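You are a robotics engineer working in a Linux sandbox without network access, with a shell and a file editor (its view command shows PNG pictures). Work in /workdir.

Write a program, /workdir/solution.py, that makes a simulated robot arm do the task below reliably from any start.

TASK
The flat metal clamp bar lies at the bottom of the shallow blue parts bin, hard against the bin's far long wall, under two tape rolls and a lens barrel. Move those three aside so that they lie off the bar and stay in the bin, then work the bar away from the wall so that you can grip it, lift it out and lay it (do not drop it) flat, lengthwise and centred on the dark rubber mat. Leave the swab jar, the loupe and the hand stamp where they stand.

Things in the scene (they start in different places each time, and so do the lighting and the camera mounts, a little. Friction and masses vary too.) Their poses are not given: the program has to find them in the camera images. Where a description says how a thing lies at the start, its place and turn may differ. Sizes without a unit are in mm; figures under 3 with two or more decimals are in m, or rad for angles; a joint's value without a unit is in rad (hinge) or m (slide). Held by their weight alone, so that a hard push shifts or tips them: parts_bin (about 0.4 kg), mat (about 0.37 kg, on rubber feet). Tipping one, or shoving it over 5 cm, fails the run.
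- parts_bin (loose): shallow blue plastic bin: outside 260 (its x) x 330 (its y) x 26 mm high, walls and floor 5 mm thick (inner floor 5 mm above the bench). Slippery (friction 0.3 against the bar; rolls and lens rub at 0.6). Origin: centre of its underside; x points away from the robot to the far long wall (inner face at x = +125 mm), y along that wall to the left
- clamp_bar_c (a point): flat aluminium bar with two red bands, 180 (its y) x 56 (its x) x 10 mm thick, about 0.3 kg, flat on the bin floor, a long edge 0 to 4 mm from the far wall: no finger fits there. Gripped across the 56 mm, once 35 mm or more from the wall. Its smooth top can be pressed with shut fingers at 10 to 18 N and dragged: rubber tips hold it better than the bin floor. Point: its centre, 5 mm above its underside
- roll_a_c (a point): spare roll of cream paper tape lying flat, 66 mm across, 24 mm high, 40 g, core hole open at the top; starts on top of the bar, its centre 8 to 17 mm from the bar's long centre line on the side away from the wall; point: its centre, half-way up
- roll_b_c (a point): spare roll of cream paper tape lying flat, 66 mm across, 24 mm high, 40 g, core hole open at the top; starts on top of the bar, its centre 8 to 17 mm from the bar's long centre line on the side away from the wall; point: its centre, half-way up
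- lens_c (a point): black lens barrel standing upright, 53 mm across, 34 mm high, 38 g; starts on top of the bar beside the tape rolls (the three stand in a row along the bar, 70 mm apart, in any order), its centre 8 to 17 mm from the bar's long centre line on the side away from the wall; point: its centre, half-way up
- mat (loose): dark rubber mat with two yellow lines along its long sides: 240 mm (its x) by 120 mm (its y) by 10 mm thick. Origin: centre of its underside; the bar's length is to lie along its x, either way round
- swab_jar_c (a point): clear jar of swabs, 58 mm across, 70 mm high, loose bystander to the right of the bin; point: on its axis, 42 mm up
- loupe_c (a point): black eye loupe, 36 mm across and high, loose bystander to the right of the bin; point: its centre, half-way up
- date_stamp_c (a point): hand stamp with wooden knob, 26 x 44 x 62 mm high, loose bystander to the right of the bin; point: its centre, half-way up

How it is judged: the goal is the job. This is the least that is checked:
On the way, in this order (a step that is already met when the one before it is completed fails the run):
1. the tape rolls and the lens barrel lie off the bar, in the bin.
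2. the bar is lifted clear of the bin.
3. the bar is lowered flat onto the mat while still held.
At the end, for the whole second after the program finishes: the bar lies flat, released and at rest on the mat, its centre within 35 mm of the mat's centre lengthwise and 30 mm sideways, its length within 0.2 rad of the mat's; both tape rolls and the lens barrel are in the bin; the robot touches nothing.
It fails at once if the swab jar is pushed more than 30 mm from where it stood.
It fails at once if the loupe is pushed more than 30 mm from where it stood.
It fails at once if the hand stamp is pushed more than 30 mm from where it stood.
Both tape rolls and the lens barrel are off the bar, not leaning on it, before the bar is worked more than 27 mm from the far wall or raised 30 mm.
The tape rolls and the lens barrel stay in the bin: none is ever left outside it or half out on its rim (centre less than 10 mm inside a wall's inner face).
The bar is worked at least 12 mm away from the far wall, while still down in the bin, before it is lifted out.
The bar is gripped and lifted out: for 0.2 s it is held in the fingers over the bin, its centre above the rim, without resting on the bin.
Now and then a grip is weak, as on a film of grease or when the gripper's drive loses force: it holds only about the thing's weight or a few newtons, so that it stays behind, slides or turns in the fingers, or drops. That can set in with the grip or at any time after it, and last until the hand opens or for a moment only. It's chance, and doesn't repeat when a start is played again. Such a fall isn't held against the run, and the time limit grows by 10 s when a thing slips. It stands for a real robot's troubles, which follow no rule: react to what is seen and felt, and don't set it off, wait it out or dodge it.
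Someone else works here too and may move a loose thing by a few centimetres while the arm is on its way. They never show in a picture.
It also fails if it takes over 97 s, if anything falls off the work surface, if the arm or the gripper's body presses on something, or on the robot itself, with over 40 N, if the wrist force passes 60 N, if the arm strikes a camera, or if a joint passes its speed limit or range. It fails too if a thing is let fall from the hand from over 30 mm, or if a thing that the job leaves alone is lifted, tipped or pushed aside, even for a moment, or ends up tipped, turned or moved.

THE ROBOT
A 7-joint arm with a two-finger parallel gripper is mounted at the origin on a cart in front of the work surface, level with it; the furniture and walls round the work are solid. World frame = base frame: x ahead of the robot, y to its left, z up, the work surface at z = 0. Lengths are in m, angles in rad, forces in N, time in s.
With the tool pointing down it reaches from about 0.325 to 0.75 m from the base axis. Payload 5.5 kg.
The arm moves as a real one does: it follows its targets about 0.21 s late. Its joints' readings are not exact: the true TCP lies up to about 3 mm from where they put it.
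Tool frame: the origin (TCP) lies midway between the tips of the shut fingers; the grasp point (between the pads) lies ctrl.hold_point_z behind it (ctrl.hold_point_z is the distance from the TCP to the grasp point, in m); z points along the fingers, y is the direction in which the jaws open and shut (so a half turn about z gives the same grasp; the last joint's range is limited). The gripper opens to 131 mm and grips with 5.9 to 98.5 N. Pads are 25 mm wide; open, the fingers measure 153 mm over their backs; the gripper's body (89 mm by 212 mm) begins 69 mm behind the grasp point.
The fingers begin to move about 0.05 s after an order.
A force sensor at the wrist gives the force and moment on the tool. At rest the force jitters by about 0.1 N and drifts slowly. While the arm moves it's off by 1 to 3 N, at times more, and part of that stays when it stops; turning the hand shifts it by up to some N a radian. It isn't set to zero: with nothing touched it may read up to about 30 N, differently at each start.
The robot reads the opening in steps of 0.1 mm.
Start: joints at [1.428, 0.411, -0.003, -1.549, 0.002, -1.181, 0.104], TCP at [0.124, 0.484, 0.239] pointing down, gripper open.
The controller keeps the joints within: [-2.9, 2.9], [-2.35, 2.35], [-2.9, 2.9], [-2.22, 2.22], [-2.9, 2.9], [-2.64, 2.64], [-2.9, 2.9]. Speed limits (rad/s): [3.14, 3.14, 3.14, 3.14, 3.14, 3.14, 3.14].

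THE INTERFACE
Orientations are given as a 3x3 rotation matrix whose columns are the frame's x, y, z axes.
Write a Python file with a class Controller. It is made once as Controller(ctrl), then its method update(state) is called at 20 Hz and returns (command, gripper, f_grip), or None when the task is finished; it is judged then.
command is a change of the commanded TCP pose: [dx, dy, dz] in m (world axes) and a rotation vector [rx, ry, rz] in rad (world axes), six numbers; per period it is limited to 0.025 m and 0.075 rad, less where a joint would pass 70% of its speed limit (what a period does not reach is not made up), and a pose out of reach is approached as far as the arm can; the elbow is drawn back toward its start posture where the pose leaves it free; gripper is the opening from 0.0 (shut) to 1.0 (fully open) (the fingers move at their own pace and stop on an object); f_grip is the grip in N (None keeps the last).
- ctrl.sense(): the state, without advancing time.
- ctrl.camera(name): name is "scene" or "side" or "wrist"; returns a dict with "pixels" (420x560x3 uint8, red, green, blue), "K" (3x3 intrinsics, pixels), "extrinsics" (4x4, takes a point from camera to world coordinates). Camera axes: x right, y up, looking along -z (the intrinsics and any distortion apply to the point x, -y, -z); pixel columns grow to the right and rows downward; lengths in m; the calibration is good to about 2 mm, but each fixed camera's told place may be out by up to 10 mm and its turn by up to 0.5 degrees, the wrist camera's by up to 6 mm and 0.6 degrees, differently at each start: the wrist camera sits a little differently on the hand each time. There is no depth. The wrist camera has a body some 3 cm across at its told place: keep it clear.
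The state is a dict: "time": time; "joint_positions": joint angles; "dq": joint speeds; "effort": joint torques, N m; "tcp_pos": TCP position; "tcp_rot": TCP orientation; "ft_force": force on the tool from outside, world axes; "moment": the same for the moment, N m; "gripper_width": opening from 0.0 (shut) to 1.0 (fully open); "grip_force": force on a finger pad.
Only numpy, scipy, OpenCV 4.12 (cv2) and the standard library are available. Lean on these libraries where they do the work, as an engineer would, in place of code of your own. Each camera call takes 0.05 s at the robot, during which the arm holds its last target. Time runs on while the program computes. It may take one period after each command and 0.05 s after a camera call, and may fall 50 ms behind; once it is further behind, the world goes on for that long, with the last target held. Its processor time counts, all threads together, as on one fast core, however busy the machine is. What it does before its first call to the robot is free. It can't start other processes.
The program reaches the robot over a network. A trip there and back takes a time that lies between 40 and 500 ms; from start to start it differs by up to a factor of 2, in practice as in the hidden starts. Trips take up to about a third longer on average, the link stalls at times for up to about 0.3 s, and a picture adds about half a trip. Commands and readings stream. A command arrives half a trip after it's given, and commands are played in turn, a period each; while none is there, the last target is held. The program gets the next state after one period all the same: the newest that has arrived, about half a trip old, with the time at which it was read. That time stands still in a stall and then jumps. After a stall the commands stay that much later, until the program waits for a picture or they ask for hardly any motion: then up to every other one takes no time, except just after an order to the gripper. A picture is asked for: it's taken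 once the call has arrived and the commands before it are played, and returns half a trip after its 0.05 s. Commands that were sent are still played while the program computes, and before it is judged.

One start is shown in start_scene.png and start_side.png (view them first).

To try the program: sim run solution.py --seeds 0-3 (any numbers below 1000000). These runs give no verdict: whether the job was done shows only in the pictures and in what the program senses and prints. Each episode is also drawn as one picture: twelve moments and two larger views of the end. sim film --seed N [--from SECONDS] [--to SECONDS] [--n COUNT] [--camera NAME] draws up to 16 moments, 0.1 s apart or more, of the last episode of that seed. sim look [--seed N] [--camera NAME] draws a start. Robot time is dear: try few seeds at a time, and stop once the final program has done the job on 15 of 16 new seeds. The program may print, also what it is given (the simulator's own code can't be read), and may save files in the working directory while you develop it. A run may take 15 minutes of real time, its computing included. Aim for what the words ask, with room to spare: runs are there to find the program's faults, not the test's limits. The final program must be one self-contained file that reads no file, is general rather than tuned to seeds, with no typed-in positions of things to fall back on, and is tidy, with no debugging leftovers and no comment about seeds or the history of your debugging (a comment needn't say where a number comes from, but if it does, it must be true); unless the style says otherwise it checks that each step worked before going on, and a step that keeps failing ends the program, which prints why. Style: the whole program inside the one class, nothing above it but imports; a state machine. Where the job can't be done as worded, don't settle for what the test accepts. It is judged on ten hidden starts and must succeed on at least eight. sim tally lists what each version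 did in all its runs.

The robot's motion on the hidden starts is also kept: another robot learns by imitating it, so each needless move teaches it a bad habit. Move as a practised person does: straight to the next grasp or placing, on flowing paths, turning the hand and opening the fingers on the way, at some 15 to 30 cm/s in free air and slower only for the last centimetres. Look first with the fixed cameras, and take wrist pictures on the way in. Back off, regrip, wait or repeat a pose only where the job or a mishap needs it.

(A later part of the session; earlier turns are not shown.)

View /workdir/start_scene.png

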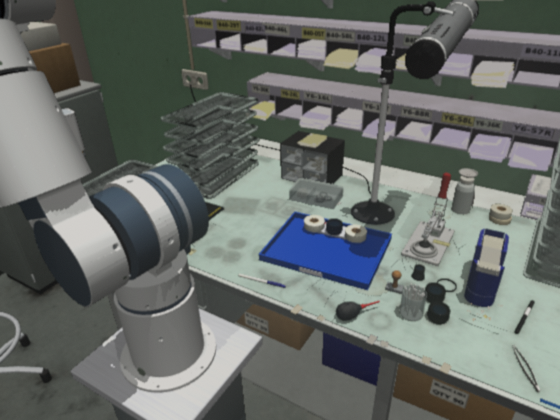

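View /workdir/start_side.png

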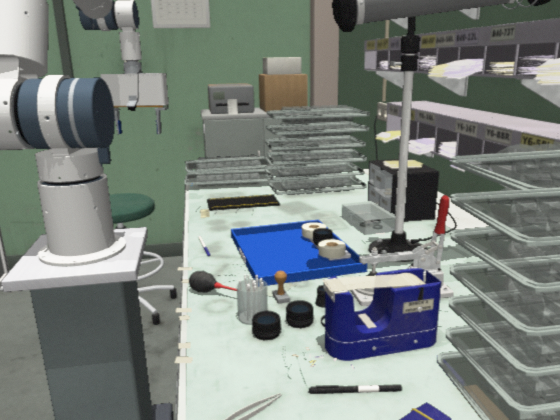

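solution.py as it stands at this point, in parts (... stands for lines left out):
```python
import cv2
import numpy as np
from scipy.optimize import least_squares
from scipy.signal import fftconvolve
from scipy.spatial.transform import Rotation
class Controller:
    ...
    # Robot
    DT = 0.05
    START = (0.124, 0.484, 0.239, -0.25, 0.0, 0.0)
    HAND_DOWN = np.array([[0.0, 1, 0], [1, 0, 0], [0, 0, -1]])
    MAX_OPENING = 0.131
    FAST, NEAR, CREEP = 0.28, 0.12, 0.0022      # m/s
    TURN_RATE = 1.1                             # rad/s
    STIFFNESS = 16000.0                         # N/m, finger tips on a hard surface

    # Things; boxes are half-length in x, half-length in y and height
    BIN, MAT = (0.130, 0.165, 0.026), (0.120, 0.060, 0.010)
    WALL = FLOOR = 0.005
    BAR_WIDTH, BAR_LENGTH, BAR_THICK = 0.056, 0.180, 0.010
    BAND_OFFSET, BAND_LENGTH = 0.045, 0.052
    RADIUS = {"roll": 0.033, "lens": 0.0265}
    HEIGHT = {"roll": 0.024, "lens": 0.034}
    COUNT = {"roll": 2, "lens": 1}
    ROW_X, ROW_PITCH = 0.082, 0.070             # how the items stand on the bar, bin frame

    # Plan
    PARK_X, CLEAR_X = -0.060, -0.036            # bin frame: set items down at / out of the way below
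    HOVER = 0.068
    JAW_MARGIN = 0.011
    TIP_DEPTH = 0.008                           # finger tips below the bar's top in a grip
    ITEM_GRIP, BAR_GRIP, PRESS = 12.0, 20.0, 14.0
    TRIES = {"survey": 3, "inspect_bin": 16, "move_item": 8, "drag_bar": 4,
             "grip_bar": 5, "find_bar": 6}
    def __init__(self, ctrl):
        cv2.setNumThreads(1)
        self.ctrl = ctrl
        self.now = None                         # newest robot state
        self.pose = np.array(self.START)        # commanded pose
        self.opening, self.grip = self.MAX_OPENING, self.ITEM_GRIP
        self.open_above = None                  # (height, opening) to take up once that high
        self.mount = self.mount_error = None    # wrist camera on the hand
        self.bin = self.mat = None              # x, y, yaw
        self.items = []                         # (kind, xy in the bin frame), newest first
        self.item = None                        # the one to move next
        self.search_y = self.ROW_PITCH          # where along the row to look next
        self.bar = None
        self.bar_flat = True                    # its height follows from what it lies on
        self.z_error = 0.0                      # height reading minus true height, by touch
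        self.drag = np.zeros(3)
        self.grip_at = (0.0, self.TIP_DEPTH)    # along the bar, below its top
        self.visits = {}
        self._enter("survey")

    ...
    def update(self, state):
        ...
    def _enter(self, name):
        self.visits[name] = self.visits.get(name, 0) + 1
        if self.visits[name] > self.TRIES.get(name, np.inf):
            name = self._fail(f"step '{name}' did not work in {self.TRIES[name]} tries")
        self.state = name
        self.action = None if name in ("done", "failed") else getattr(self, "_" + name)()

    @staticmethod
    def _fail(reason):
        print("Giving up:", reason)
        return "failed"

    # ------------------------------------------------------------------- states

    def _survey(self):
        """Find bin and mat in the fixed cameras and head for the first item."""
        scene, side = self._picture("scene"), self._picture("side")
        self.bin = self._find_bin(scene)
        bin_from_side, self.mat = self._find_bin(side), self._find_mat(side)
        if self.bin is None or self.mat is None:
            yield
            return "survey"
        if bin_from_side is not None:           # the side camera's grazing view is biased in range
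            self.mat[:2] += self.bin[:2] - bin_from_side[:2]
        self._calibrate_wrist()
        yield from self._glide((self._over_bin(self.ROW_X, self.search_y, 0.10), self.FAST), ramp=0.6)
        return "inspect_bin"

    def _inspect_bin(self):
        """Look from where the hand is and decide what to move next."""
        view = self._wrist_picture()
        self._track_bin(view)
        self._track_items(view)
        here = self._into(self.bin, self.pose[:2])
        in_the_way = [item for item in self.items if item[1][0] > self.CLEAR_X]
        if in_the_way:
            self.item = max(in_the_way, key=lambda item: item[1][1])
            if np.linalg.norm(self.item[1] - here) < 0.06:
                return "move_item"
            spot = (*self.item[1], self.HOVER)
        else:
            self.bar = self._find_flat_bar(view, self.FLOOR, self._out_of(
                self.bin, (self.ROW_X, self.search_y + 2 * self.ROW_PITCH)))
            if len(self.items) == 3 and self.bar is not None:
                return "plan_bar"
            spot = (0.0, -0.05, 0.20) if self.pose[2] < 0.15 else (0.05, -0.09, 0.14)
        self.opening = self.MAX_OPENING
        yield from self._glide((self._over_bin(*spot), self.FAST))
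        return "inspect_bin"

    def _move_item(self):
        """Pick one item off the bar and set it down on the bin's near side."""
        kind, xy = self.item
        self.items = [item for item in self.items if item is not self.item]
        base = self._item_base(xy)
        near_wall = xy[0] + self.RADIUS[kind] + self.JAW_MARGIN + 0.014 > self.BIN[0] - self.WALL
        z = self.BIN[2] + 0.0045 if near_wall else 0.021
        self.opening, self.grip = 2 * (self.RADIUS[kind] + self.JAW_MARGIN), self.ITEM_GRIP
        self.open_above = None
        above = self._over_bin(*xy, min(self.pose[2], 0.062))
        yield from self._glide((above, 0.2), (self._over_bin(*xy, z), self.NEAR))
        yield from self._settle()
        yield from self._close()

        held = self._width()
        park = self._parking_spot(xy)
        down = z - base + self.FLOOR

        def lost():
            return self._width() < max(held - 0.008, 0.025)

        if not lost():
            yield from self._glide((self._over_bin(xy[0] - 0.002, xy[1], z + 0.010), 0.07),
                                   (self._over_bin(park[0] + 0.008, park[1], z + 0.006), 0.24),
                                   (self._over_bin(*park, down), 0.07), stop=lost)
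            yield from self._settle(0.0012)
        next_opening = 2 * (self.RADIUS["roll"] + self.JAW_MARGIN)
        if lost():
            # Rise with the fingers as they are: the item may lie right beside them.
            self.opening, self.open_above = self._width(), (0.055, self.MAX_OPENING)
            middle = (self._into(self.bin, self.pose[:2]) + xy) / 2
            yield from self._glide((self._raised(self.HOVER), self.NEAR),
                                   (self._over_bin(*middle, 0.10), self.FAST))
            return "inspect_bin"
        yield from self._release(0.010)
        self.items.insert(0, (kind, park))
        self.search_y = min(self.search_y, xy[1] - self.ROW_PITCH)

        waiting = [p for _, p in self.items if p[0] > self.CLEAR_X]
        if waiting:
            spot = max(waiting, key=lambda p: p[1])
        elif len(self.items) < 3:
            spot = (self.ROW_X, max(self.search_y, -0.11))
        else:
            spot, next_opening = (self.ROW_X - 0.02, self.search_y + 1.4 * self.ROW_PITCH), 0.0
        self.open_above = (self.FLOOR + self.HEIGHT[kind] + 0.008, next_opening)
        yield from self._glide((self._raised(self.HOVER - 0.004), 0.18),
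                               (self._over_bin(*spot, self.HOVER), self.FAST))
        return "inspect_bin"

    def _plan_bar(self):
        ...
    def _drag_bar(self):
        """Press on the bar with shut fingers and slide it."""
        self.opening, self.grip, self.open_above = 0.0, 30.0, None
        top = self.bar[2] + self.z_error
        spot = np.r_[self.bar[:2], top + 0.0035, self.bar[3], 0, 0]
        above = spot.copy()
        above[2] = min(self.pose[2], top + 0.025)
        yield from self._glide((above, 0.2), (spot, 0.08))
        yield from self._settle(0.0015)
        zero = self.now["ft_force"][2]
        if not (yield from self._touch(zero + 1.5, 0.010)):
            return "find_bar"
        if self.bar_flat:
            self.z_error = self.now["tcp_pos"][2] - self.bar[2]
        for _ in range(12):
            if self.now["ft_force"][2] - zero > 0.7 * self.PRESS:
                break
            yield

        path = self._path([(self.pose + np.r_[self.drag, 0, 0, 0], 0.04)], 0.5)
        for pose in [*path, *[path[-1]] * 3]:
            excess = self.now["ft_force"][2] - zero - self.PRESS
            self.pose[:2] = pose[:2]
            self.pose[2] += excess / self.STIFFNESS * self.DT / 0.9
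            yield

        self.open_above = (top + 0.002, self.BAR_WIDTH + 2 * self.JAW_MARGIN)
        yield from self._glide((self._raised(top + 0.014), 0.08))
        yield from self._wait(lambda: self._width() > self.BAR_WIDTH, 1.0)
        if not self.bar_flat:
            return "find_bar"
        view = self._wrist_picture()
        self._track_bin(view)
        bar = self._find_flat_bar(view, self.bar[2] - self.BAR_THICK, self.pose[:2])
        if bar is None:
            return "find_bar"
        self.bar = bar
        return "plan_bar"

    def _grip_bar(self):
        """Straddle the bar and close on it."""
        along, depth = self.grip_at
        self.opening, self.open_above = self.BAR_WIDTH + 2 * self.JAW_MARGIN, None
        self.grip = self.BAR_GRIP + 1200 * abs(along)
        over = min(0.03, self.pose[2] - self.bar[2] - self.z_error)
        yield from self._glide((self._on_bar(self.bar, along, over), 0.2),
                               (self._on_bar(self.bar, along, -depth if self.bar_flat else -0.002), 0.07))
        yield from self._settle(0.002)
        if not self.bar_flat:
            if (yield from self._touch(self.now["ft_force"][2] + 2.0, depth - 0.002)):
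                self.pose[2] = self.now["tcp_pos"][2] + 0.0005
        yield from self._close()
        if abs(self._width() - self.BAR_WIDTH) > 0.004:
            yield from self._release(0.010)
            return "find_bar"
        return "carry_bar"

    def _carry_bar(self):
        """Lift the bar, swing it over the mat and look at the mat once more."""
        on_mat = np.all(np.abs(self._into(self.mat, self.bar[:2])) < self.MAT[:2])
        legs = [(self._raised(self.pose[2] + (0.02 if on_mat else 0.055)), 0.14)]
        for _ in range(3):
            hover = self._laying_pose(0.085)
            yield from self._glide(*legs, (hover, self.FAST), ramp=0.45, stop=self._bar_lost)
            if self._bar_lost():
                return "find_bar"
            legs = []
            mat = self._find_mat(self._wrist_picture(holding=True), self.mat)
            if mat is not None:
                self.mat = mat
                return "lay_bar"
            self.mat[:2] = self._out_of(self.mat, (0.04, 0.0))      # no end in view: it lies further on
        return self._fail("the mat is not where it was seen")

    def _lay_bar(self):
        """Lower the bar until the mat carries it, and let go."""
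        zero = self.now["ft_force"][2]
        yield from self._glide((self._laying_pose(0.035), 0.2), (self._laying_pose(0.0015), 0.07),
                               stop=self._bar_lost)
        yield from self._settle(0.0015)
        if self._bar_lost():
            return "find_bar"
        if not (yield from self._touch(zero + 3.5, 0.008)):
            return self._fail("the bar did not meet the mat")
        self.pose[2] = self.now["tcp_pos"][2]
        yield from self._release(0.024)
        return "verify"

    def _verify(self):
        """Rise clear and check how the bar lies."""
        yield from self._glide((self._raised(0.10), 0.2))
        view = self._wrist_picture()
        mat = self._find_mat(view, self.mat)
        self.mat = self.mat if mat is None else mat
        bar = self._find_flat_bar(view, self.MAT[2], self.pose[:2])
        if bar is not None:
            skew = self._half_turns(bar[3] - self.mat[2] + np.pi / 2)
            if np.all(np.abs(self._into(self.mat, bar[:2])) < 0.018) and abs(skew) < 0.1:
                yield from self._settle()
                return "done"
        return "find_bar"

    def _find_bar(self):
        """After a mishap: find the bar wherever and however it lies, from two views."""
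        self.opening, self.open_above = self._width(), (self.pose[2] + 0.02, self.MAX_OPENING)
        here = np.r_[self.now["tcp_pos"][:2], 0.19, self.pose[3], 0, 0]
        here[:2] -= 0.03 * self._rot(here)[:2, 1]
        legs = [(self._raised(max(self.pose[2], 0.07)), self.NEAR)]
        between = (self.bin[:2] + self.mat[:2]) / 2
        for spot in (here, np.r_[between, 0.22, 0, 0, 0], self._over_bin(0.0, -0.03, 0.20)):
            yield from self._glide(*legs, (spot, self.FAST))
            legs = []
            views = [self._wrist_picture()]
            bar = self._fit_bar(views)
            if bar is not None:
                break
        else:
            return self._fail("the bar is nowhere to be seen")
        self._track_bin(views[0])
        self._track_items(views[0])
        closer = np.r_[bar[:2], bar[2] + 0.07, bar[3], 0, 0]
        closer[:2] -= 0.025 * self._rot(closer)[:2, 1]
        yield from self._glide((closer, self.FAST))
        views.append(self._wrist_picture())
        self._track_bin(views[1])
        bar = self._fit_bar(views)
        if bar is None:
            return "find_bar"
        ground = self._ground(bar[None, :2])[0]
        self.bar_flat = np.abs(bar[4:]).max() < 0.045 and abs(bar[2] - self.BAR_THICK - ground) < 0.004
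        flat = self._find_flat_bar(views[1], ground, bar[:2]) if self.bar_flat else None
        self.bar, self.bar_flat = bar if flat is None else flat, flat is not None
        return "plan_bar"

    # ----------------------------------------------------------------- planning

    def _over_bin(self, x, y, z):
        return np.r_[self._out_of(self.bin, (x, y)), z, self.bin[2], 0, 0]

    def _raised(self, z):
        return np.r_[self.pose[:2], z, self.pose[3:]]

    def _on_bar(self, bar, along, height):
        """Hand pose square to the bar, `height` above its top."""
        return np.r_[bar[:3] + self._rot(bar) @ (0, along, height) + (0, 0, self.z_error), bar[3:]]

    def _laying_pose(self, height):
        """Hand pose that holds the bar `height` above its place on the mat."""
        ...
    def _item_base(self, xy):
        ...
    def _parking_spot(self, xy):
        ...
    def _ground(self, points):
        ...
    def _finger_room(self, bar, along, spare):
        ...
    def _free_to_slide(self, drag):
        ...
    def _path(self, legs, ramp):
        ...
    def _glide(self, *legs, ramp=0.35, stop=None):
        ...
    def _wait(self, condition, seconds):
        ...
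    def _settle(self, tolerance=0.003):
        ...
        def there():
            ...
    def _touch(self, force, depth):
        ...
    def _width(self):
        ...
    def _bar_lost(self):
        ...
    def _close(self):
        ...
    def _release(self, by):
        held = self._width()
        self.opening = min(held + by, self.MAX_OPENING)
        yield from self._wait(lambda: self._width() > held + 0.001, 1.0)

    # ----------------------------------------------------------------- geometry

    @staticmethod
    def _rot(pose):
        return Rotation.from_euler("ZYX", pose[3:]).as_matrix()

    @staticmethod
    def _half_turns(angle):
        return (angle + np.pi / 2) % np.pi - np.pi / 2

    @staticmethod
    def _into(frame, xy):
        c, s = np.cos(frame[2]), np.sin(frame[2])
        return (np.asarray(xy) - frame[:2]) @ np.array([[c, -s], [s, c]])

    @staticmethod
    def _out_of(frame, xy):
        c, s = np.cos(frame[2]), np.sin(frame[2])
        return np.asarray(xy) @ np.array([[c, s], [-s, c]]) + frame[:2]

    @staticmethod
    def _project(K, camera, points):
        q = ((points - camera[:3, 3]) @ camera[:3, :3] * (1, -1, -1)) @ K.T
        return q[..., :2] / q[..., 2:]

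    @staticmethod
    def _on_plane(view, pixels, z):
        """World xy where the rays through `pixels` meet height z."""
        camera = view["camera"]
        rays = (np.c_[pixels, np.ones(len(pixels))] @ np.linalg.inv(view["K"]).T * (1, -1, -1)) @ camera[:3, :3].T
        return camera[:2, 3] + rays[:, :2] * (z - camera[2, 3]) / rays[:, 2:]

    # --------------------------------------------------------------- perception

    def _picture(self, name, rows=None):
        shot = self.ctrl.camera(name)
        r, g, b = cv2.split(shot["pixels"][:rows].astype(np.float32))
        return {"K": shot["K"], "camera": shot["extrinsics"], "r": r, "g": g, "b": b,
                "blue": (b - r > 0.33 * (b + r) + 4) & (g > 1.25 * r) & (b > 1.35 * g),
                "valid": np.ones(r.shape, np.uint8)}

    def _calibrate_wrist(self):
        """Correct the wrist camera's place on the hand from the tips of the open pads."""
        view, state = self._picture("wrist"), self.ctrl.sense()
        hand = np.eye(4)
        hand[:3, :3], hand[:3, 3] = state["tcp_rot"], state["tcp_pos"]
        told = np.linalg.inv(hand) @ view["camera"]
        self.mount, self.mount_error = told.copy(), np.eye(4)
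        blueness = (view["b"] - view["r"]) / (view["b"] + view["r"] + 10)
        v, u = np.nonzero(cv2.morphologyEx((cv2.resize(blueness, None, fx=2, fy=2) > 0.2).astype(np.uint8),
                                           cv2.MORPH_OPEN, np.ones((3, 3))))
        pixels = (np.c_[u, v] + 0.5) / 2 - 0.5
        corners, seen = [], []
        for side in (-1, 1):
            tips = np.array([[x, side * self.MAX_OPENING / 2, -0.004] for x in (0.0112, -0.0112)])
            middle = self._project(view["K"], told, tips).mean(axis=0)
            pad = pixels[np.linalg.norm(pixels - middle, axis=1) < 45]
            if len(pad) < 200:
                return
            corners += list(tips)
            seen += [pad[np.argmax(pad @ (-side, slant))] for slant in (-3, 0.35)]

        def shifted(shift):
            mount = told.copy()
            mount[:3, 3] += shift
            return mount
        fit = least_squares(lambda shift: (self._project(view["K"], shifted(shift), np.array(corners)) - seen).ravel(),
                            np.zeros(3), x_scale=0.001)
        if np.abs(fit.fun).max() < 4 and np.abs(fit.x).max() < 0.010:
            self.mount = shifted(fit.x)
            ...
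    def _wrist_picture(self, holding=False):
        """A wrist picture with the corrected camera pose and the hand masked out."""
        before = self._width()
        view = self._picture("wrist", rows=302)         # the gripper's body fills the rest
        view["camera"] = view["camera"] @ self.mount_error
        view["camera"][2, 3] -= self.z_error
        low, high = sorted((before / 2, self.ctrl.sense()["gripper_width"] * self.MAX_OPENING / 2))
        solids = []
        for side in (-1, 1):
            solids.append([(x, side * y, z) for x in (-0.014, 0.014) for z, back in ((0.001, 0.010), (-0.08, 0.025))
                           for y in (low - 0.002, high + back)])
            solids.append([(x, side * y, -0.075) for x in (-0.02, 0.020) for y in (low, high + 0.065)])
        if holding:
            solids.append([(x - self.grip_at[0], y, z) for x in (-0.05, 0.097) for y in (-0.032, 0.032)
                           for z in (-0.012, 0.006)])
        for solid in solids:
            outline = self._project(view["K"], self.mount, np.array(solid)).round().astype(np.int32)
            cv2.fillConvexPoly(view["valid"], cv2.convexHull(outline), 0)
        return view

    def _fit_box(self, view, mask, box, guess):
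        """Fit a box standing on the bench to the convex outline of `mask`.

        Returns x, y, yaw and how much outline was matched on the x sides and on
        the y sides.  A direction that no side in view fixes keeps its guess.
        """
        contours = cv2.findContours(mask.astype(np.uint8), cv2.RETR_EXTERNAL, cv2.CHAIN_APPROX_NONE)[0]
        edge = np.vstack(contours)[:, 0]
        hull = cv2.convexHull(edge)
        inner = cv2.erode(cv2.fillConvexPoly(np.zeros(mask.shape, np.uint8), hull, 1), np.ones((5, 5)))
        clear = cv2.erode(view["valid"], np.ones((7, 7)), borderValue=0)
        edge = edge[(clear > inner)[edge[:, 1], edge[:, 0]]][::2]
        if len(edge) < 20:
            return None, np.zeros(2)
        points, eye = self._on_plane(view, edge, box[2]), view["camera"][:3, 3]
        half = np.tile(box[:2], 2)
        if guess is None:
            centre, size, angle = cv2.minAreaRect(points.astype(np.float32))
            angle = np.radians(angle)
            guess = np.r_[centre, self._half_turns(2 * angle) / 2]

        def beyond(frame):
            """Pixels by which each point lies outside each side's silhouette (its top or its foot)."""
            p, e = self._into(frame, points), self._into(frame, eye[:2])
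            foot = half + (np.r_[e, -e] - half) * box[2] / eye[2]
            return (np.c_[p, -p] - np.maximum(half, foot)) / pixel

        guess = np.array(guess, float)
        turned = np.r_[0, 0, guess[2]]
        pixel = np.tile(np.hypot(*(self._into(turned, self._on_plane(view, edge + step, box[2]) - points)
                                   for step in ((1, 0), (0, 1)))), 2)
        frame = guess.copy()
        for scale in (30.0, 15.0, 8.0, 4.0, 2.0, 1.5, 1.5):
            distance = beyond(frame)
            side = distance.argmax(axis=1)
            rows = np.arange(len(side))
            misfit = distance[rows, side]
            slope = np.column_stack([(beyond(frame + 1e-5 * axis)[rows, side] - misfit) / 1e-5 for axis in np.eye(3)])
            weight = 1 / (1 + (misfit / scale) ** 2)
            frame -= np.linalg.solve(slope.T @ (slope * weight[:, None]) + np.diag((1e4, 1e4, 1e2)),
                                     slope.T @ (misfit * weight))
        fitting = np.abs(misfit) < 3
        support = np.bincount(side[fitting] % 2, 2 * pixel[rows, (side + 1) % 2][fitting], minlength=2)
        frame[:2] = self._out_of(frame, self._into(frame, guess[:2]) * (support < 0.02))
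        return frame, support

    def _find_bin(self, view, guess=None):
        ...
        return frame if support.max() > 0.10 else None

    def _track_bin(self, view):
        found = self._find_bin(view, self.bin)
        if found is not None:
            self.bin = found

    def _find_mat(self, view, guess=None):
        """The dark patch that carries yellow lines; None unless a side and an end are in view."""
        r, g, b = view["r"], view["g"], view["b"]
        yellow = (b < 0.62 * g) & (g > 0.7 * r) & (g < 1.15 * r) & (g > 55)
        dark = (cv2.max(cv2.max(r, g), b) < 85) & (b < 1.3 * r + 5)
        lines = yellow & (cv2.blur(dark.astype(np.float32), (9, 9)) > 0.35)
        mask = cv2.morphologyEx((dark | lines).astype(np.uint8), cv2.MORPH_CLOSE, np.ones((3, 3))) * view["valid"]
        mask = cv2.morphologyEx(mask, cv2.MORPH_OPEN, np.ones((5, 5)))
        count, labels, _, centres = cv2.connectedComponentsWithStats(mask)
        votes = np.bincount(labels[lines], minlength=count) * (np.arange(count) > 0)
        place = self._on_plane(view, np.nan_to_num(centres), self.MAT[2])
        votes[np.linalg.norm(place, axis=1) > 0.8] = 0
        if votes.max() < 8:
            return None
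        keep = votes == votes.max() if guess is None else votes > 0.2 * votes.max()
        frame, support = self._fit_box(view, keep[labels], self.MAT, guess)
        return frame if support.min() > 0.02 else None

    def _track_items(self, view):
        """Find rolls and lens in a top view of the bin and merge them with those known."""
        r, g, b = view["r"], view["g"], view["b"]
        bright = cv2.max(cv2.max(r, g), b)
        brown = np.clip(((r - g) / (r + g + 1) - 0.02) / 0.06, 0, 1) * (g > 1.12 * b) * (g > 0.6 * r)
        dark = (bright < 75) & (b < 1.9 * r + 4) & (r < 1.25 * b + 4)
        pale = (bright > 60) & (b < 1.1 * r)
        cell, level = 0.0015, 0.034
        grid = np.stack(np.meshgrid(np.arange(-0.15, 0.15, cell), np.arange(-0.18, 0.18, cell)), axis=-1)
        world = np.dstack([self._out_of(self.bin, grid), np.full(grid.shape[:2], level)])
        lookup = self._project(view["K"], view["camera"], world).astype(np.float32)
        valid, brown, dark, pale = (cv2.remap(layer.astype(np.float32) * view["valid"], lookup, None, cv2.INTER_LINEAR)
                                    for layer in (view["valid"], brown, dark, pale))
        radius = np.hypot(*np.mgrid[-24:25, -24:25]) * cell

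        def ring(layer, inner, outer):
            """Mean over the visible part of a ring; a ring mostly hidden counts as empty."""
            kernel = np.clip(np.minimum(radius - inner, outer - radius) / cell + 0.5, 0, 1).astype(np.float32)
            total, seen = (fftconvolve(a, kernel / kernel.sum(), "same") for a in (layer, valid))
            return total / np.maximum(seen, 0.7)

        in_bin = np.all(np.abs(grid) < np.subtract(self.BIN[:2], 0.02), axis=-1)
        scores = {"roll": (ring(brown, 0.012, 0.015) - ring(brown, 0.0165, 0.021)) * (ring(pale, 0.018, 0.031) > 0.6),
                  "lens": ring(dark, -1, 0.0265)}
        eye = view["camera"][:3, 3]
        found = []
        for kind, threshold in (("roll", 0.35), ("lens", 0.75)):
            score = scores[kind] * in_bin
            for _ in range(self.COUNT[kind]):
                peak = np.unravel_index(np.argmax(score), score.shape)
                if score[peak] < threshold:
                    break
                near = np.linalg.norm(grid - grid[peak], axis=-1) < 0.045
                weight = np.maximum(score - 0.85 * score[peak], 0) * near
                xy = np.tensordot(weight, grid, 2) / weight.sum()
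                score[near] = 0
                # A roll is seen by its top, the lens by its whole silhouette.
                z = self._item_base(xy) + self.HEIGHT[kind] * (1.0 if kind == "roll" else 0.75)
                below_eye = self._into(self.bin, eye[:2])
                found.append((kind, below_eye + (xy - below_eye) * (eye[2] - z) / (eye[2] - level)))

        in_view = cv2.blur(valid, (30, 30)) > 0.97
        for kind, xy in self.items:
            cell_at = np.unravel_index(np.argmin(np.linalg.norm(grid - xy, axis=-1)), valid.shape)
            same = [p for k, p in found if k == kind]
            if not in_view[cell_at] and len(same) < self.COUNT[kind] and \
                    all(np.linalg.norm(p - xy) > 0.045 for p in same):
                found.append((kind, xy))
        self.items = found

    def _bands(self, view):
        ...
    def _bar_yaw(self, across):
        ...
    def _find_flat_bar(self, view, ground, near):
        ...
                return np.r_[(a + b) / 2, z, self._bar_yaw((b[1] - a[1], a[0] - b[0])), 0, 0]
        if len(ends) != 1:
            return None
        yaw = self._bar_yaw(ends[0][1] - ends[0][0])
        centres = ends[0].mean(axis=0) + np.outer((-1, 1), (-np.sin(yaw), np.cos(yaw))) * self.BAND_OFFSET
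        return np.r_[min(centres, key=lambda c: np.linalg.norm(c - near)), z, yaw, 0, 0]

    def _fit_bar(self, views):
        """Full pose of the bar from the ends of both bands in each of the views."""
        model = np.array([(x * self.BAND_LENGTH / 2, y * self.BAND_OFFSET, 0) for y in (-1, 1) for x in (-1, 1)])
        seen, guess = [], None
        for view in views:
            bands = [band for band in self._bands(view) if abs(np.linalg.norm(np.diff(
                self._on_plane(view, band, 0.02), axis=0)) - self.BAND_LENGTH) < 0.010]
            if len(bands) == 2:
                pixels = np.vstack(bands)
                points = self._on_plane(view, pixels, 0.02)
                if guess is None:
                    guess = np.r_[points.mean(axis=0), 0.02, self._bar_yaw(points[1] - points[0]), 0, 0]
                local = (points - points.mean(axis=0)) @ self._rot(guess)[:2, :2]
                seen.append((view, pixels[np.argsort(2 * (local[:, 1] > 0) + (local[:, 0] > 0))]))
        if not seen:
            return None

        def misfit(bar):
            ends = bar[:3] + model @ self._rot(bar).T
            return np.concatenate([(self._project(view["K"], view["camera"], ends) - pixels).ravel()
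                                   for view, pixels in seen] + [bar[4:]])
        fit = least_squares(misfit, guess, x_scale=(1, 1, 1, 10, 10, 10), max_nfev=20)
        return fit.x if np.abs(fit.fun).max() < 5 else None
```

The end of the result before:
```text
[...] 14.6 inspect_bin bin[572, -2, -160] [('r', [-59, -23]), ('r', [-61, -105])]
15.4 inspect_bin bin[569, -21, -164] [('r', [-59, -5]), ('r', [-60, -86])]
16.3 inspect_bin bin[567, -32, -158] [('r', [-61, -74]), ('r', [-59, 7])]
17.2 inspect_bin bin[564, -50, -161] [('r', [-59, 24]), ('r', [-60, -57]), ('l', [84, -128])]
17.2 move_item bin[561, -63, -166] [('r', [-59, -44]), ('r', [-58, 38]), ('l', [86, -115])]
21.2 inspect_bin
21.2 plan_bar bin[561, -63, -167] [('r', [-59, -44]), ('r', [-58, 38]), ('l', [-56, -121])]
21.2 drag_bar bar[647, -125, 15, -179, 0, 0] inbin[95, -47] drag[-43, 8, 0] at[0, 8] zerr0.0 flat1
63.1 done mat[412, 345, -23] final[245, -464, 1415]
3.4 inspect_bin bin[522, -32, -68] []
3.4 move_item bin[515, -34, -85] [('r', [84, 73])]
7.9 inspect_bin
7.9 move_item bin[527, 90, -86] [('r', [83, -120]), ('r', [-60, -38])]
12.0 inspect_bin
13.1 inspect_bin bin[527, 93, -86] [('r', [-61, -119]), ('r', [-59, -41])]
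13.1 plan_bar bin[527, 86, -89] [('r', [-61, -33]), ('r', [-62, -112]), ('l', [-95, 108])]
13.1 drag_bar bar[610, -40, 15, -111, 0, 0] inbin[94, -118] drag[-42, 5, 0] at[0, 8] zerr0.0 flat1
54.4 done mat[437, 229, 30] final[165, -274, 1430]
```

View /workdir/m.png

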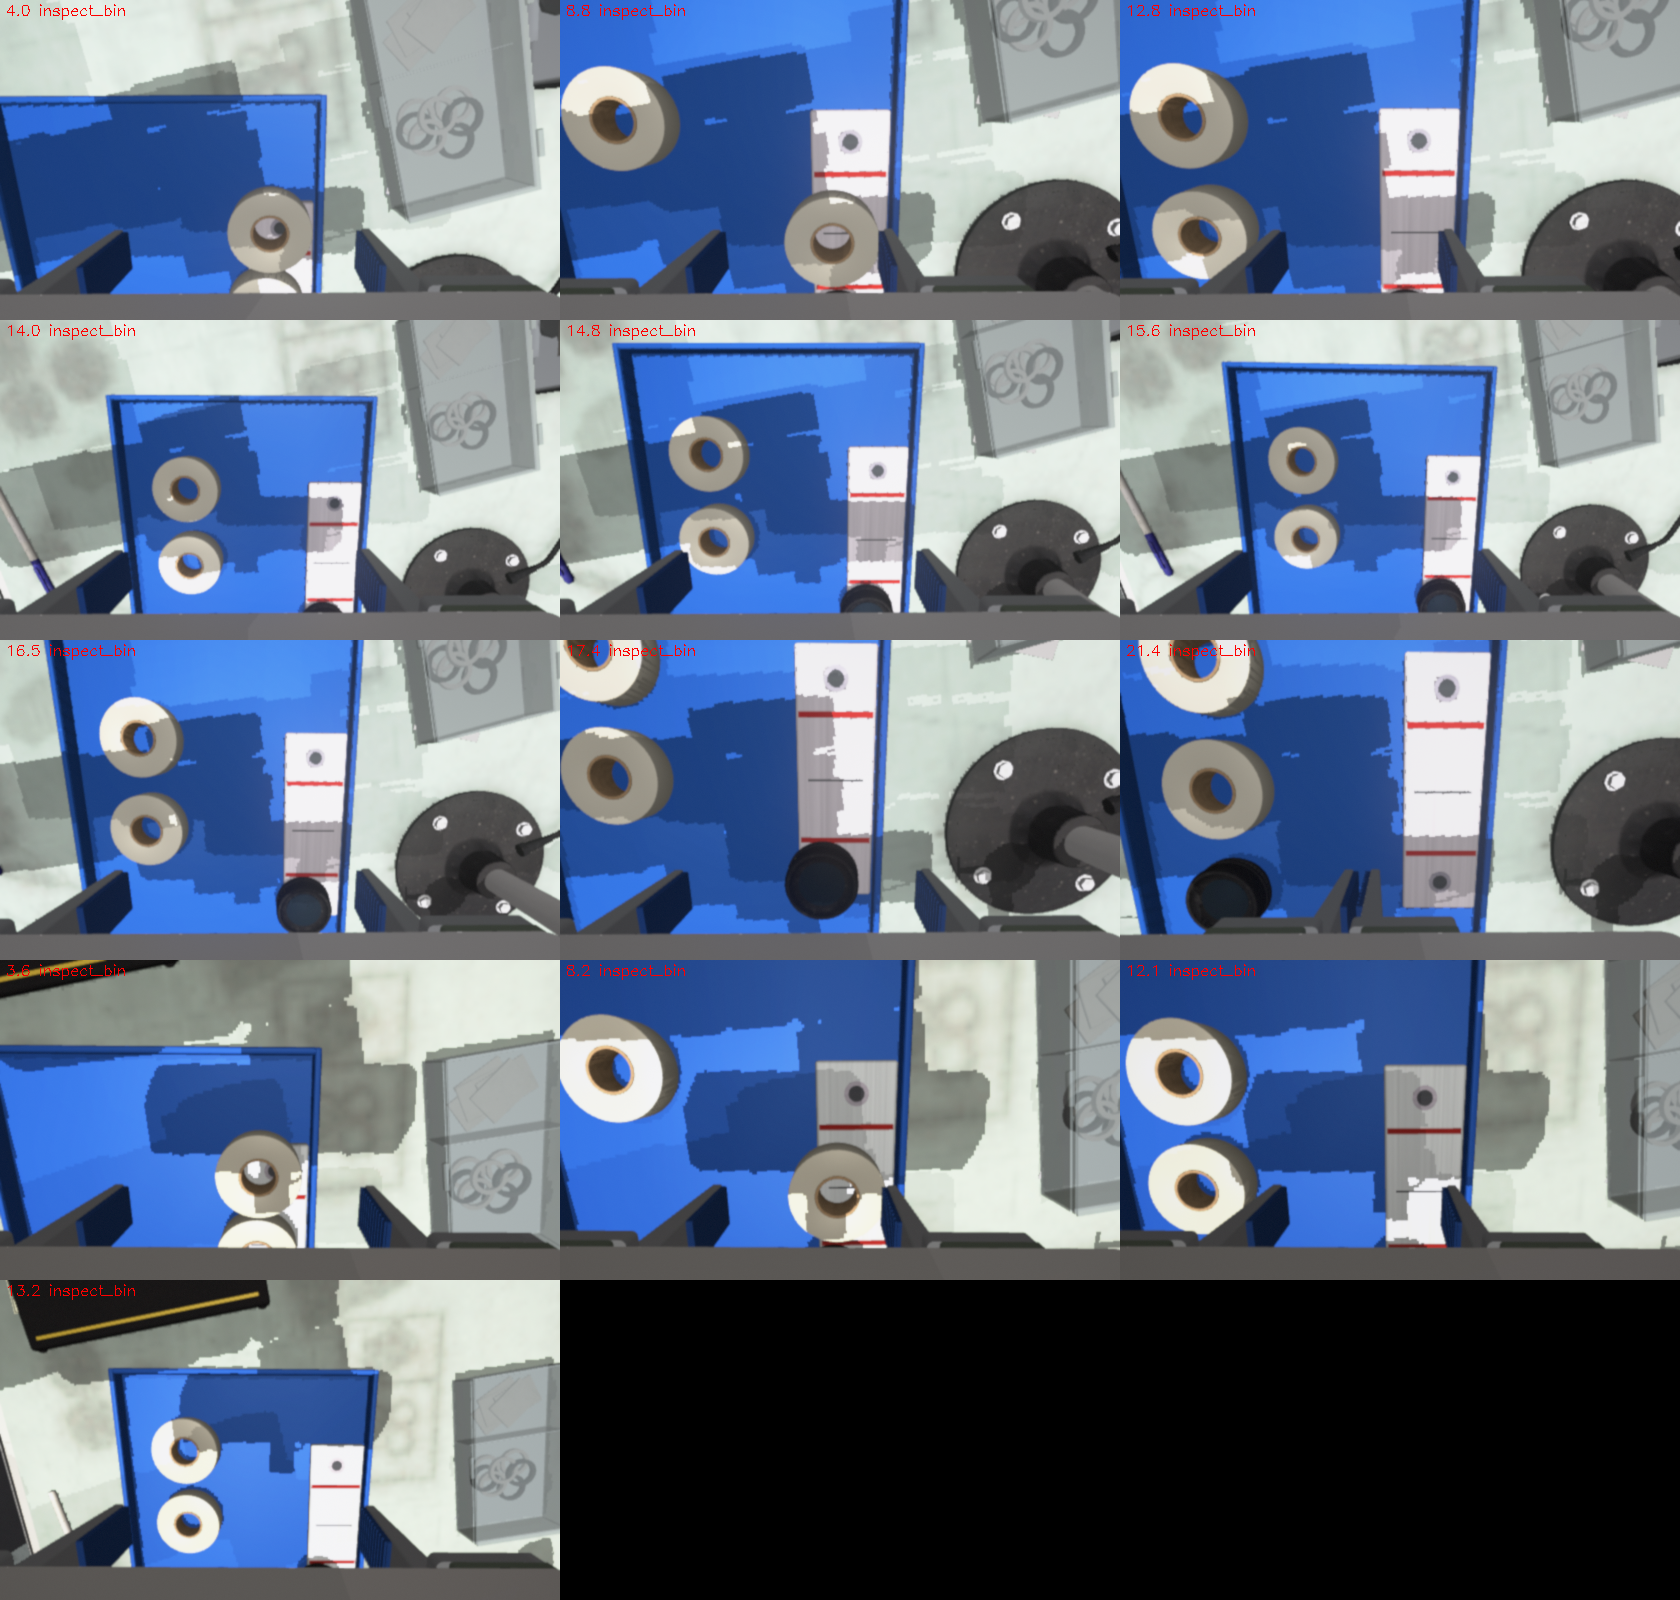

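```bash
cd /workdir; cat > b.py <<'E'
import pickle,cv2,numpy as np,glob
from solution import Controller as C
from scipy.optimize import least_squares
np.set_printoptions(precision=4,suppress=True,linewidth=200)
X=[]
for f in glob.glob('d/r*.pkl'):
    L,P,ev=pickle.load(open(f,'rb'));p=P[3];im=p['shot']['pixels'].astype(int)
    col=im[:,200];k=np.nonzero(col[:,2]-col[:,0]>25)[0].max()
    X.append((p['shot']['K'],p['mem']['mount'],k))
r=lambda q:[C._project(K,m,np.array([q[0],0,q[1]]))[1]-k for K,m,k in X]
s=least_squares(r,[.0445,-.13]);print(s.x,s.fun,[x[2] for x in X])
# yellow line geometry
L,P=pickle.load(open('d/p2.pkl','rb'));d=pickle.load(open('d/s1.pkl','rb'))
class W:
    def camera(s,n): return d[n]
    def sense(s): return d['st']
c=C(W());c._calibrate_wrist();d={'wrist':P[2][1],'st':P[2][3]};c.now=P[2][2];v=c._wrist_picture();m=c._find_mat(v)
r,g,b=v['r'],v['g'],v['b'];y=(b<.62*g)&(g>.7*r)&(g<1.15*r)&(g>55);y[190:]=0
q=c._into(m,c._on_plane(v,np.argwhere(y)[:,::-1],.01))
for s in(1,-1): a=q[q[:,1]*s>0];print(a.min(0),a.max(0),a.mean(0))
for f in glob.glob('d/r*.pkl'):
    L,P,ev=pickle.load(open(f,'rb'))
    for p in P[5:9]:
        d={'wrist':p['shot'],'st':p['after']};c.__dict__.update(p['mem']);c.now=p['now'];v=c._wrist_picture()
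        print([np.linalg.norm(np.diff(c._on_plane(v,b,.015),axis=0)).round(4).item() for b in c._bands(v)],end='')
    print()
E
python3 b.py
```

```text
[ 0.0255 -0.097 ] [-0.0746 -0.7305 -0.7595 -0.0331  0.2993  1.3035] [np.int64(319), np.int64(317), np.int64(310), np.int64(287), np.int64(294), np.int64(315)]
[-0.1119  0.0479] [0.1104 0.0541] [-0.0014  0.051 ]
[-0.111  -0.0525] [ 0.1102 -0.0459] [-0.0015 -0.0492]
[0.0512, 0.0154][0.0514, 0.0503][0.0517][0.0801]
[0.051, 0.0193][0.0519, 0.0516]
[0.0516][0.0505, 0.0514]
[0.0515][0.0509, 0.0515]
[0.0514][0.0515][0.0511, 0.0505][0.052]
[0.0498, 0.0526][0.0519, 0.0516][0.0514][0.0515]
```

```bash
cd /workdir; python3 - <<'E'
s=open('solution.py').read()
def rep(a,b):
    global s
    assert s.count(a)==1,(a,s.count(a)); s=s.replace(a,b)
def between(a,b,new):
    global s
    i=s.index(a);j=s.index(b,i); s=s[:i]+new+s[j:]
rep("0.045, 0.052\n","0.045, 0.0515\n    LINE_OFFSET, LINE_REACH = 0.050, 0.110      # the mat's yellow lines, from its centre\n")
rep('''    STIFFNESS = 16000.0                         # N/m, finger tips on a hard surface
''','''    PRESS_GAIN = 1.5e-4                         # m/s of height per N of force error
    SLIDE_RELIEF = 0.0027                       # joint friction drives the hand down as it starts to slide
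''')
rep("self._find_mat(side)","self._find_mat(side)")
between('''            spot = (0.0, -0.05, 0.20) if''','''        self.opening = self.MAX_OPENING
''','''            spot = (self.ROW_X, self.search_y, self.HOVER)
            if self.pose[2] > 0.12 or len(self.items) == 3 or np.linalg.norm(spot[:2] - here) < 0.04:
                spot = (0.0, -0.05, 0.20) if self.pose[2] < 0.17 else (0.05, -0.09, 0.14)
''')
between("        near_wall =","        self.opening, self.grip = 2 *",'''        z = self.BIN[2] + 0.0045 if base > self.FLOOR else 0.021    # by the wall, stay above the rim
        self.search_y = max(min(self.search_y, xy[1] - self.ROW_PITCH), -0.13)
''')
rep('''        self.search_y = min(self.search_y, xy[1] - self.ROW_PITCH)
''','')
rep("max(self.search_y, -0.11)","self.search_y")
rep("self.search_y + 1.4 * self.ROW_PITCH","xy[1] + 0.03")
rep('''            self.bar = self._find_flat_bar(view, self.FLOOR, self._out_of(
                self.bin, (self.ROW_X, self.search_y + 2 * self.ROW_PITCH)))
''','''            self.bar = self._find_flat_bar(view, self.FLOOR, self._out_of(self.bin, (self.ROW_X, self.row_y)))
''')
rep('''        self.bar = None
''','''        self.row_y = 0.0                        # middle of the row, and so of the bar
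        self.bar = None
''')
rep('''        self.search_y = max(min(''','''        if self.visits["move_item"] == 1:
            self.row_y = xy[1] - self.ROW_PITCH
        self.search_y = max(min(''')
rep("(self.ROW_X - 0.02, xy[1] + 0.03)","(self.ROW_X - 0.02, self.row_y - 0.04)")
rep("max(min(self.search_y, xy[1] - self.ROW_PITCH), -0.13)","max(min(self.search_y, xy[1] - self.ROW_PITCH), self.row_y - self.ROW_PITCH)")
between('''            yield from self._glide((self._over_bin(xy[0] - 0.002''','''            yield from self._settle(0.0012)''','''            yield from self._glide((self._raised(z + 0.016), 0.10),
                                   (self._over_bin(park[0] + 0.006, park[1], down + 0.014), 0.24),
                                   (self._over_bin(*park, down), 0.08), stop=lost)
''')
rep("yield from self._settle(0.0012)","yield from self._settle(0.002)")
between('''        for _ in range(12):
''','''        self.open_above = (top''','''
        path = self._path([(self.pose + np.r_[self.drag, 0, 0, 0], 0.04)], 0.7)
        for period, pose in enumerate([*path, *[path[-1]] * 3]):
            self.pose[:2] = pose[:2]
            if period < 4:
                self.pose[2] += self.SLIDE_RELIEF / 4
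            elif period > 12:                   # by now the readings show the slide
                self.pose[2] += (self.now["ft_force"][2] - zero - self.PRESS) * self.PRESS_GAIN * self.DT
            yield

''')
rep("self._raised(top + 0.014), 0.08","self._raised(top + 0.016), 0.08")
between("    def _carry_bar","    # ----------------------------------------------------------------- planning",'''    def _carry_bar(self):
        """Lift the bar and swing it toward the mat, with a fresh look at the mat on the way in."""
        if np.all(np.abs(self._into(self.mat, self.bar[:2])) < self.MAT[:2]):
            yield from self._glide((self._raised(self.pose[2] + 0.03), self.NEAR), stop=self._bar_lost)
            yield from self._settle()
            return "find_bar" if self._bar_lost() else "lay_bar"
        legs = [(self._raised(self.pose[2] + 0.055), 0.14)]
        for height in (0.07, 0.16):
            look = self._laying_pose(height)
            look[:2] = self._out_of(self.mat, (0.0, -0.08))         # the bar would hide the mat from right above
            yield from self._glide(*legs, (look, self.FAST), ramp=0.45, stop=self._bar_lost)
            if self._bar_lost():
                return "find_bar"
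            if self._track_mat(self._wrist_picture(holding=True)):
                return "lay_bar"
            legs = []
        return self._fail("the mat is not where it was seen")

    def _lay_bar(self):
        """Lower the bar until the mat carries it, and let go."""
        yield from self._glide((self._laying_pose(0.028), 0.2), (self._laying_pose(0.003), 0.06),
                               stop=self._bar_lost)
        zero = self.now["ft_force"][2]          # the arm is still well above its target
        yield from self._settle(0.002)
        if self._bar_lost():
            return "find_bar"
        touched = yield from self._touch(zero + 3.5, 0.010)
        if self._bar_lost():
            return "find_bar"
        if not touched:
            return self._fail("the bar did not meet the mat")
        self.pose[2] = self.now["tcp_pos"][2]
        yield from self._release(0.024)
        return "verify"

    def _verify(self):
        """Rise clear and check how the bar lies."""
        yield from self._glide((self._raised(0.10), 0.2))
        view = self._wrist_picture()
        self._track_mat(view)
        bar = self._find_flat_bar(view, self.MAT[2], self.pose[:2])
        if bar is not None:
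            skew = self._half_turns(bar[3] - self.mat[2] + np.pi / 2)
            if np.all(np.abs(self._into(self.mat, bar[:2])) < 0.018) and abs(skew) < 0.1:
                yield from self._settle()
                return "done"
        return "find_bar"

    def _find_bar(self):
        """After a mishap: find the bar wherever and however it lies."""
        self.opening, self.open_above = self._width(), (0.055, self.MAX_OPENING)
        legs = [(self._raised(max(self.pose[2], 0.06)), self.NEAR)]
        between = np.r_[(self.bin[:2] + self.mat[:2]) / 2, 0.22, 0, 0, 0]
        for spot in (self._viewpoint(self.now["tcp_pos"], self.pose[3], 0.13), between,
                     self._over_bin(0.0, -0.03, 0.20)):
            yield from self._glide(*legs, (spot, self.FAST))
            legs = []
            views = [self._look_around()]
            bar = self._fit_bar(views)
            if bar is not None:
                break
        else:
            return self._fail("the bar is nowhere to be seen")
        flat = self._as_flat(bar, views[0]) if np.linalg.norm(bar[:3] - self.pose[:3]) < 0.16 else None
        if flat is None:                        # leaning, or far off: add a close view
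            yield from self._glide((self._viewpoint(bar, bar[3], bar[2] + 0.06), self.FAST))
            views.append(self._look_around())
            bar = self._fit_bar(views)
            if bar is None:
                return "find_bar"
            flat = self._as_flat(bar, views[1])
        self.bar, self.bar_flat = bar if flat is None else flat, flat is not None
        return "plan_bar"

''')
rep('''    def _on_bar(self''','''    @staticmethod
    def _viewpoint(point, yaw, z):
        """Hand pose that puts `point` in the open part of the wrist picture."""
        return np.array([point[0] + 0.035 * np.sin(yaw), point[1] - 0.035 * np.cos(yaw), z, yaw, 0, 0])

    def _on_bar(self''')
rep('''        view = self._picture("wrist", rows=302)         # the gripper's body fills the rest
''','''        view = self._picture("wrist")
        body_edge = self._project(view["K"], self.mount, np.array([0.0255, 0.0, -0.097]))[1]
        view["valid"][int(body_edge) - 7:] = 0
''')
rep("def _picture(self, name, rows=None)","def _picture(self, name)");rep('shot["pixels"][:rows]','shot["pixels"]')
rep("(30.0, 15.0, 8.0,","(200.0, 100.0, 60.0, 30.0, 15.0, 8.0,")
between("    def _find_mat(self","    def _track_items",'''    @staticmethod
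    def _mat_colours(view):
        """Masks of what is dark, and of yellow lines on something dark."""
        r, g, b = view["r"], view["g"], view["b"]
        dark = (cv2.max(cv2.max(r, g), b) < 85) & (b < 1.3 * r + 5)
        yellow = (b < 0.62 * g) & (g > 0.7 * r) & (g < 1.15 * r) & (g > 55) & (view["valid"] > 0)
        return dark, yellow & (cv2.blur(dark.astype(np.float32), (15, 15)) > 0.3)

    def _find_mat(self, view):
        """Rough mat pose from afar: the dark patch within reach that carries yellow lines."""
        dark, lines = self._mat_colours(view)
        mask = cv2.morphologyEx((dark | lines).astype(np.uint8), cv2.MORPH_CLOSE, np.ones((3, 3)))
        mask = cv2.morphologyEx(mask, cv2.MORPH_OPEN, np.ones((5, 5)))
        count, labels, _, centres = cv2.connectedComponentsWithStats(mask)
        votes = np.bincount(labels[lines], minlength=count) * (np.arange(count) > 0)
        votes[np.linalg.norm(self._on_plane(view, centres, self.MAT[2]), axis=1) > 0.8] = 0
        if votes.max() < 4:
            return None
        return self._fit_box(view, labels == votes.argmax(), self.MAT, None)[0]

    def _track_mat(self, view):
        """Update the mat from its yellow lines; True if a line and one of its ends were in view."""
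        lines = self._mat_colours(view)[1].astype(np.uint8)
        count, labels, stats, _ = cv2.connectedComponentsWithStats(lines)
        pieces = [self._on_plane(view, np.argwhere(labels == label)[:, ::-1], self.MAT[2])
                  for label in range(1, count) if stats[label, cv2.CC_STAT_AREA] > 60]
        pieces = [p for p in pieces if np.linalg.norm(p.mean(axis=0) - self.mat[:2]) < 0.22
                  and np.linalg.eigvalsh(np.cov(p.T))[1] > 0.008 ** 2]
        if not pieces:
            return False
        longest = max(pieces, key=len)
        along = np.linalg.eigh(np.cov(longest.T))[1][:, 1]
        frame = np.r_[longest.mean(axis=0), self._half_turns(np.arctan2(along[1], along[0]))]
        points = self._into(frame, np.vstack(pieces))

        def visible(xy):
            u, v = np.round(self._project(view["K"], view["camera"], np.r_[self._out_of(frame, xy), self.MAT[2]]))
            rows, columns = lines.shape
            return 3 <= u < columns - 3 and 3 <= v < rows - 3 and view["valid"][int(v), int(u)] > 0

        on_line = {y: points[np.abs(points[:, 1] - y) < 0.008] for y in np.array([-2, 0, 2]) * self.LINE_OFFSET}
        expected = self._into(frame, self.mat[:2])[1]
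        other = max((y for y in on_line if y), key=lambda y: (len(on_line[y]), y * expected))
        centres = []
        for y in (0.0, other):
            for sign in (-1, 1) if len(on_line[y]) else ():
                end = np.max(sign * on_line[y][:, 0])
                if visible((sign * (end + 0.006), y)):
                    centres.append((sign, end - self.LINE_REACH))
        if not centres:
            return False
        sign, offset = max(centres, key=lambda centre: centre)      # the outermost end, the far one if seen
        self.mat = np.r_[self._out_of(frame, (sign * offset, other / 2)), frame[2]]
        return True

    def _look_around(self):
        view = self._wrist_picture()
        self._track_bin(view)
        self._track_items(view)
        self._track_mat(view)
        return view

''')
rep("max(centres, key=lambda centre: centre)      #","max(centres)             #")
rep('("lens", 0.75)','("lens", 0.65)')
rep('''    def _fit_bar(self''','''    def _as_flat(self, bar, view):
        """The exact pose of a roughly fitted bar if it lies flat on what is under it, else None."""
        x, y = np.meshgrid(np.linspace(-0.022, 0.022, 23), np.linspace(-0.084, 0.084, 85))
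        ground = self._ground(bar[:2] + np.c_[x.ravel(), y.ravel()] @ self._rot(bar)[:2, :2].T)
        carried = np.mean(ground == ground.max()) > 0.6
        if carried and np.abs(bar[4:]).max() < 0.15 and abs(bar[2] - self.BAR_THICK - ground.max()) < 0.007:
            return self._find_flat_bar(view, ground.max(), bar[:2])
        return None

    def _fit_bar(self''')
open('solution.py','w').write(s)
E
cat > off2.py <<'E'
import pickle,cv2,numpy as np,glob,time,sys
from solution import Controller as C
np.set_printoptions(precision=1,suppress=True,linewidth=200)
rng=np.random.default_rng(0)
class W:
    def camera(s,n): return d[n]
    def sense(s): return d['st']
for f in sorted(glob.glob('d/r*.pkl')):
    L,P,ev=pickle.load(open(f,'rb'));c=C(W());print(f)
    d={'scene':P[0]['shot'],'side':P[1]['shot']};print(c._find_mat(c._picture('side'))*1e3)
    for i,p in enumerate(P[3:]):
        d={'wrist':p['shot'],'st':p['after']};b=c.bin;c.__dict__.update(p['mem']);c.now=p['now']
        if i: c.bin=b
        v=c._wrist_picture(holding=p['state']=='carry_bar');c._track_bin(v)
        if i==0:
            e=[]
            for k in range(12):
                r=c._find_bin(v,c.bin+rng.uniform(-1,1,3)*[.06,.06,.25]);e.append(999 if r is None else np.abs(r-c.bin).max()*1e3)
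            print('  perturb',np.array(e))
        c.items=[];c._track_items(v);m=c._track_mat(v);fb=c._fit_bar([v])
        print('  ',p['state'],c.bin*1e3,[(k[0],(x*1e3).round().tolist()) for k,x in c.items],c.mat*1e3 if m else '',fb*1e3 if fb is not None else '')
E
OMP_NUM_THREADS=1 python3 off2.py
```

```text
d/r442904.pkl
[ 399.8  327.9 -131. ]
  perturb [0.1 0.1 0.  2.9 0.  0.  0.1 0.  0.1 0.  0.  0. ]
   inspect_bin [490.9  17.8 129.4] [('r', [86.0, 75.0]), ('r', [86.0, 3.0])]  
   inspect_bin [490.2  17.7 122.6] [('r', [86.0, 3.0]), ('r', [-60.0, 85.0])]  
   inspect_bin [490.2  17.7 122.6] [('r', [-60.0, 4.0]), ('l', [90.0, -66.0])]  [ 584.8   33.7   14.2  128.4   25.9 -143.7]
   inspect_bin [491.   17.8 132.8] [('r', [-60.0, 86.0]), ('r', [-61.0, 5.0]), ('l', [-60.0, -74.0])]  [584.9  32.4  15.  140.   -6.4   5.2]
   drag_bar [495.2  18.3 127.2] []  
   drag_bar [494.5  18.2 125.9] [('r', [-62.0, 4.0]), ('r', [-61.0, 85.0])]  
   carry_bar [497.4   7.7 135.1] [] [ 397.9  343.4 -136. ] 
   verify [498.4   7.4 142.1] [] [ 399.   347.2 -141.2] [  395.5   347.8    18.1 -1721.5    17.7   -45.1]
d/r449837.pkl
[411.7 340.6 -23. ]
  perturb [0. 0. 0. 0. 0. 0. 0. 0. 0. 0. 0. 0.]
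   inspect_bin [ 554.7 -100.5 -169.2] [('r', [87.0, 64.0])]  
   inspect_bin [ 554.4 -100.5 -171.1] [('r', [83.0, -6.0]), ('r', [-58.0, 75.0])]  
   inspect_bin [ 554.2 -100.5 -172.2] [('r', [-59.0, -6.0]), ('r', [-58.0, 75.0])]  
   inspect_bin [ 555.1 -101.2 -171.3] [('r', [-59.0, 76.0]), ('r', [-60.0, -5.0])]  
   inspect_bin [ 555.1 -100.9 -172.2] [('r', [-59.0, 76.0]), ('r', [-60.0, -5.0])]  [ 646.2 -124.6   15.4 -187.1   77.8    4.2]
   inspect_bin [ 555.1 -101.3 -172.2] [('r', [-60.0, -5.0]), ('r', [-59.0, 76.0]), ('l', [83.0, -69.0])]  
   inspect_bin [ 555.1 -101.3 -171.6] [('r', [-59.0, 76.0]), ('r', [-60.0, -5.0]), ('l', [85.0, -78.0])]  [ 647.  -124.8   15.7 -173.    56.6   18.4]
   inspect_bin [ 554.5 -101.2 -169.6] [('r', [-59.0, -5.0]), ('r', [-58.0, 77.0]), ('l', [87.0, -76.0])]  [ 647.9 -125.    14.9 -170.5   11.3   22.8]
   inspect_bin [ 554.2 -101.1 -167.4] [('r', [-59.0, -5.0]), ('r', [-58.0, 76.0]), ('l', [-56.0, -83.0])]  [ 646.6 -124.7   16.3 -172.1   19.    33.5]
d/r451994.pkl
[431.3 249.8  29.7]
  perturb [0. 0. 0. 0. 0. 0. 0. 0. 0. 0. 0. 0.]
   inspect_bin [515.5 -34.  -85.3] [('r', [84.0, 73.0])]  
   inspect_bin [516.  -34.  -85.9] [('r', [83.0, 5.0]), ('r', [-60.0, 86.0])]  
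   inspect_bin [515.9 -34.  -85. ] [('r', [-59.0, 86.0]), ('r', [-61.0, 8.0])]  
   inspect_bin [516.6 -35.  -84.6] [('r', [-61.0, 88.0]), ('r', [-63.0, 9.0])] [435.7 237.2 101.6] 
d/r455898.pkl
[508.8 206.2 201.8]
  perturb [0. 0. 0. 0. 0. 0. 0. 0. 0. 0. 0. 0.]
   inspect_bin [495.6 -91.3  24. ] [('l', [80.0, 67.0])]  
   inspect_bin [496.1 -91.3  24.3] [('r', [81.0, -3.0]), ('l', [-64.0, 82.0])]  
   inspect_bin [496.7 -91.3  25.5] [('r', [83.0, -74.0]), ('r', [-61.0, -1.0])]  
   inspect_bin [496.3 -91.3  27.3] [('r', [-61.0, -1.0]), ('r', [-61.0, -87.0]), ('l', [-57.0, 79.0])]  [590.8 -92.5  13.9  19.5  -1.1 -32.7]
d/r460806.pkl
[408.  323.4 -28.7]
  perturb [0. 0. 0. 0. 0. 0. 0. 0. 0. 0. 0. 0.]
   inspect_bin [ 534.5   25.2 -200. ] [('r', [87.0, 105.0]), ('l', [87.0, 34.0])]  
   inspect_bin [ 534.6   25.2 -200.3] [('r', [-59.0, 117.0]), ('l', [87.0, 33.0])]  
   inspect_bin [ 534.9   25.2 -199.2] [('r', [84.0, -33.0]), ('l', [-65.0, 33.0])]  
   inspect_bin [ 534.8   25.2 -198. ] [('r', [-59.0, 117.0]), ('r', [-59.0, -47.0]), ('l', [-61.0, 33.0])]  [ 636.4   39.5   14.5 -193.    22.2   -4.2]
   drag_bar [ 534.9   25.3 -200.8] [('r', [-60.0, 117.0]), ('l', [-61.0, 29.0])]  
   carry_bar [ 534.9   23.5 -197.3] [('r', [-60.0, 119.0])] [404.7 328.3  46.1] 
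   carry_bar [ 535.1   23.6 -197.1] [('r', [-60.0, 119.0])] [404.8 325.4  39.7] 
   carry_bar [ 535.2   23.7 -196. ] [('r', [-60.0, 119.0])] [403.  330.2  19.4] 
d/r466752.pkl
[441.5 364.3 -63.2]
  perturb [0. 0. 0. 0. 0. 0. 0. 0. 0. 0. 0. 0.]
   inspect_bin [ 553.   -17.7 -174.6] [('r', [82.0, 21.0]), ('l', [87.0, 90.0])]  
   inspect_bin [ 553.3  -18.1 -175. ] [('r', [82.0, 21.0]), ('l', [-56.0, 103.0])]  
   inspect_bin [ 553.9  -18.2 -176.8] [('r', [81.0, -49.0]), ('r', [-59.0, 21.0]), ('l', [-51.0, 96.0])]  
   inspect_bin [ 554.1  -18.2 -171.4] [('r', [-59.0, -58.0]), ('r', [-59.0, 22.0]), ('l', [-56.0, 106.0])]  [ 651.2  -15.2   16.1 -175.2   -3.9   16.9]
```

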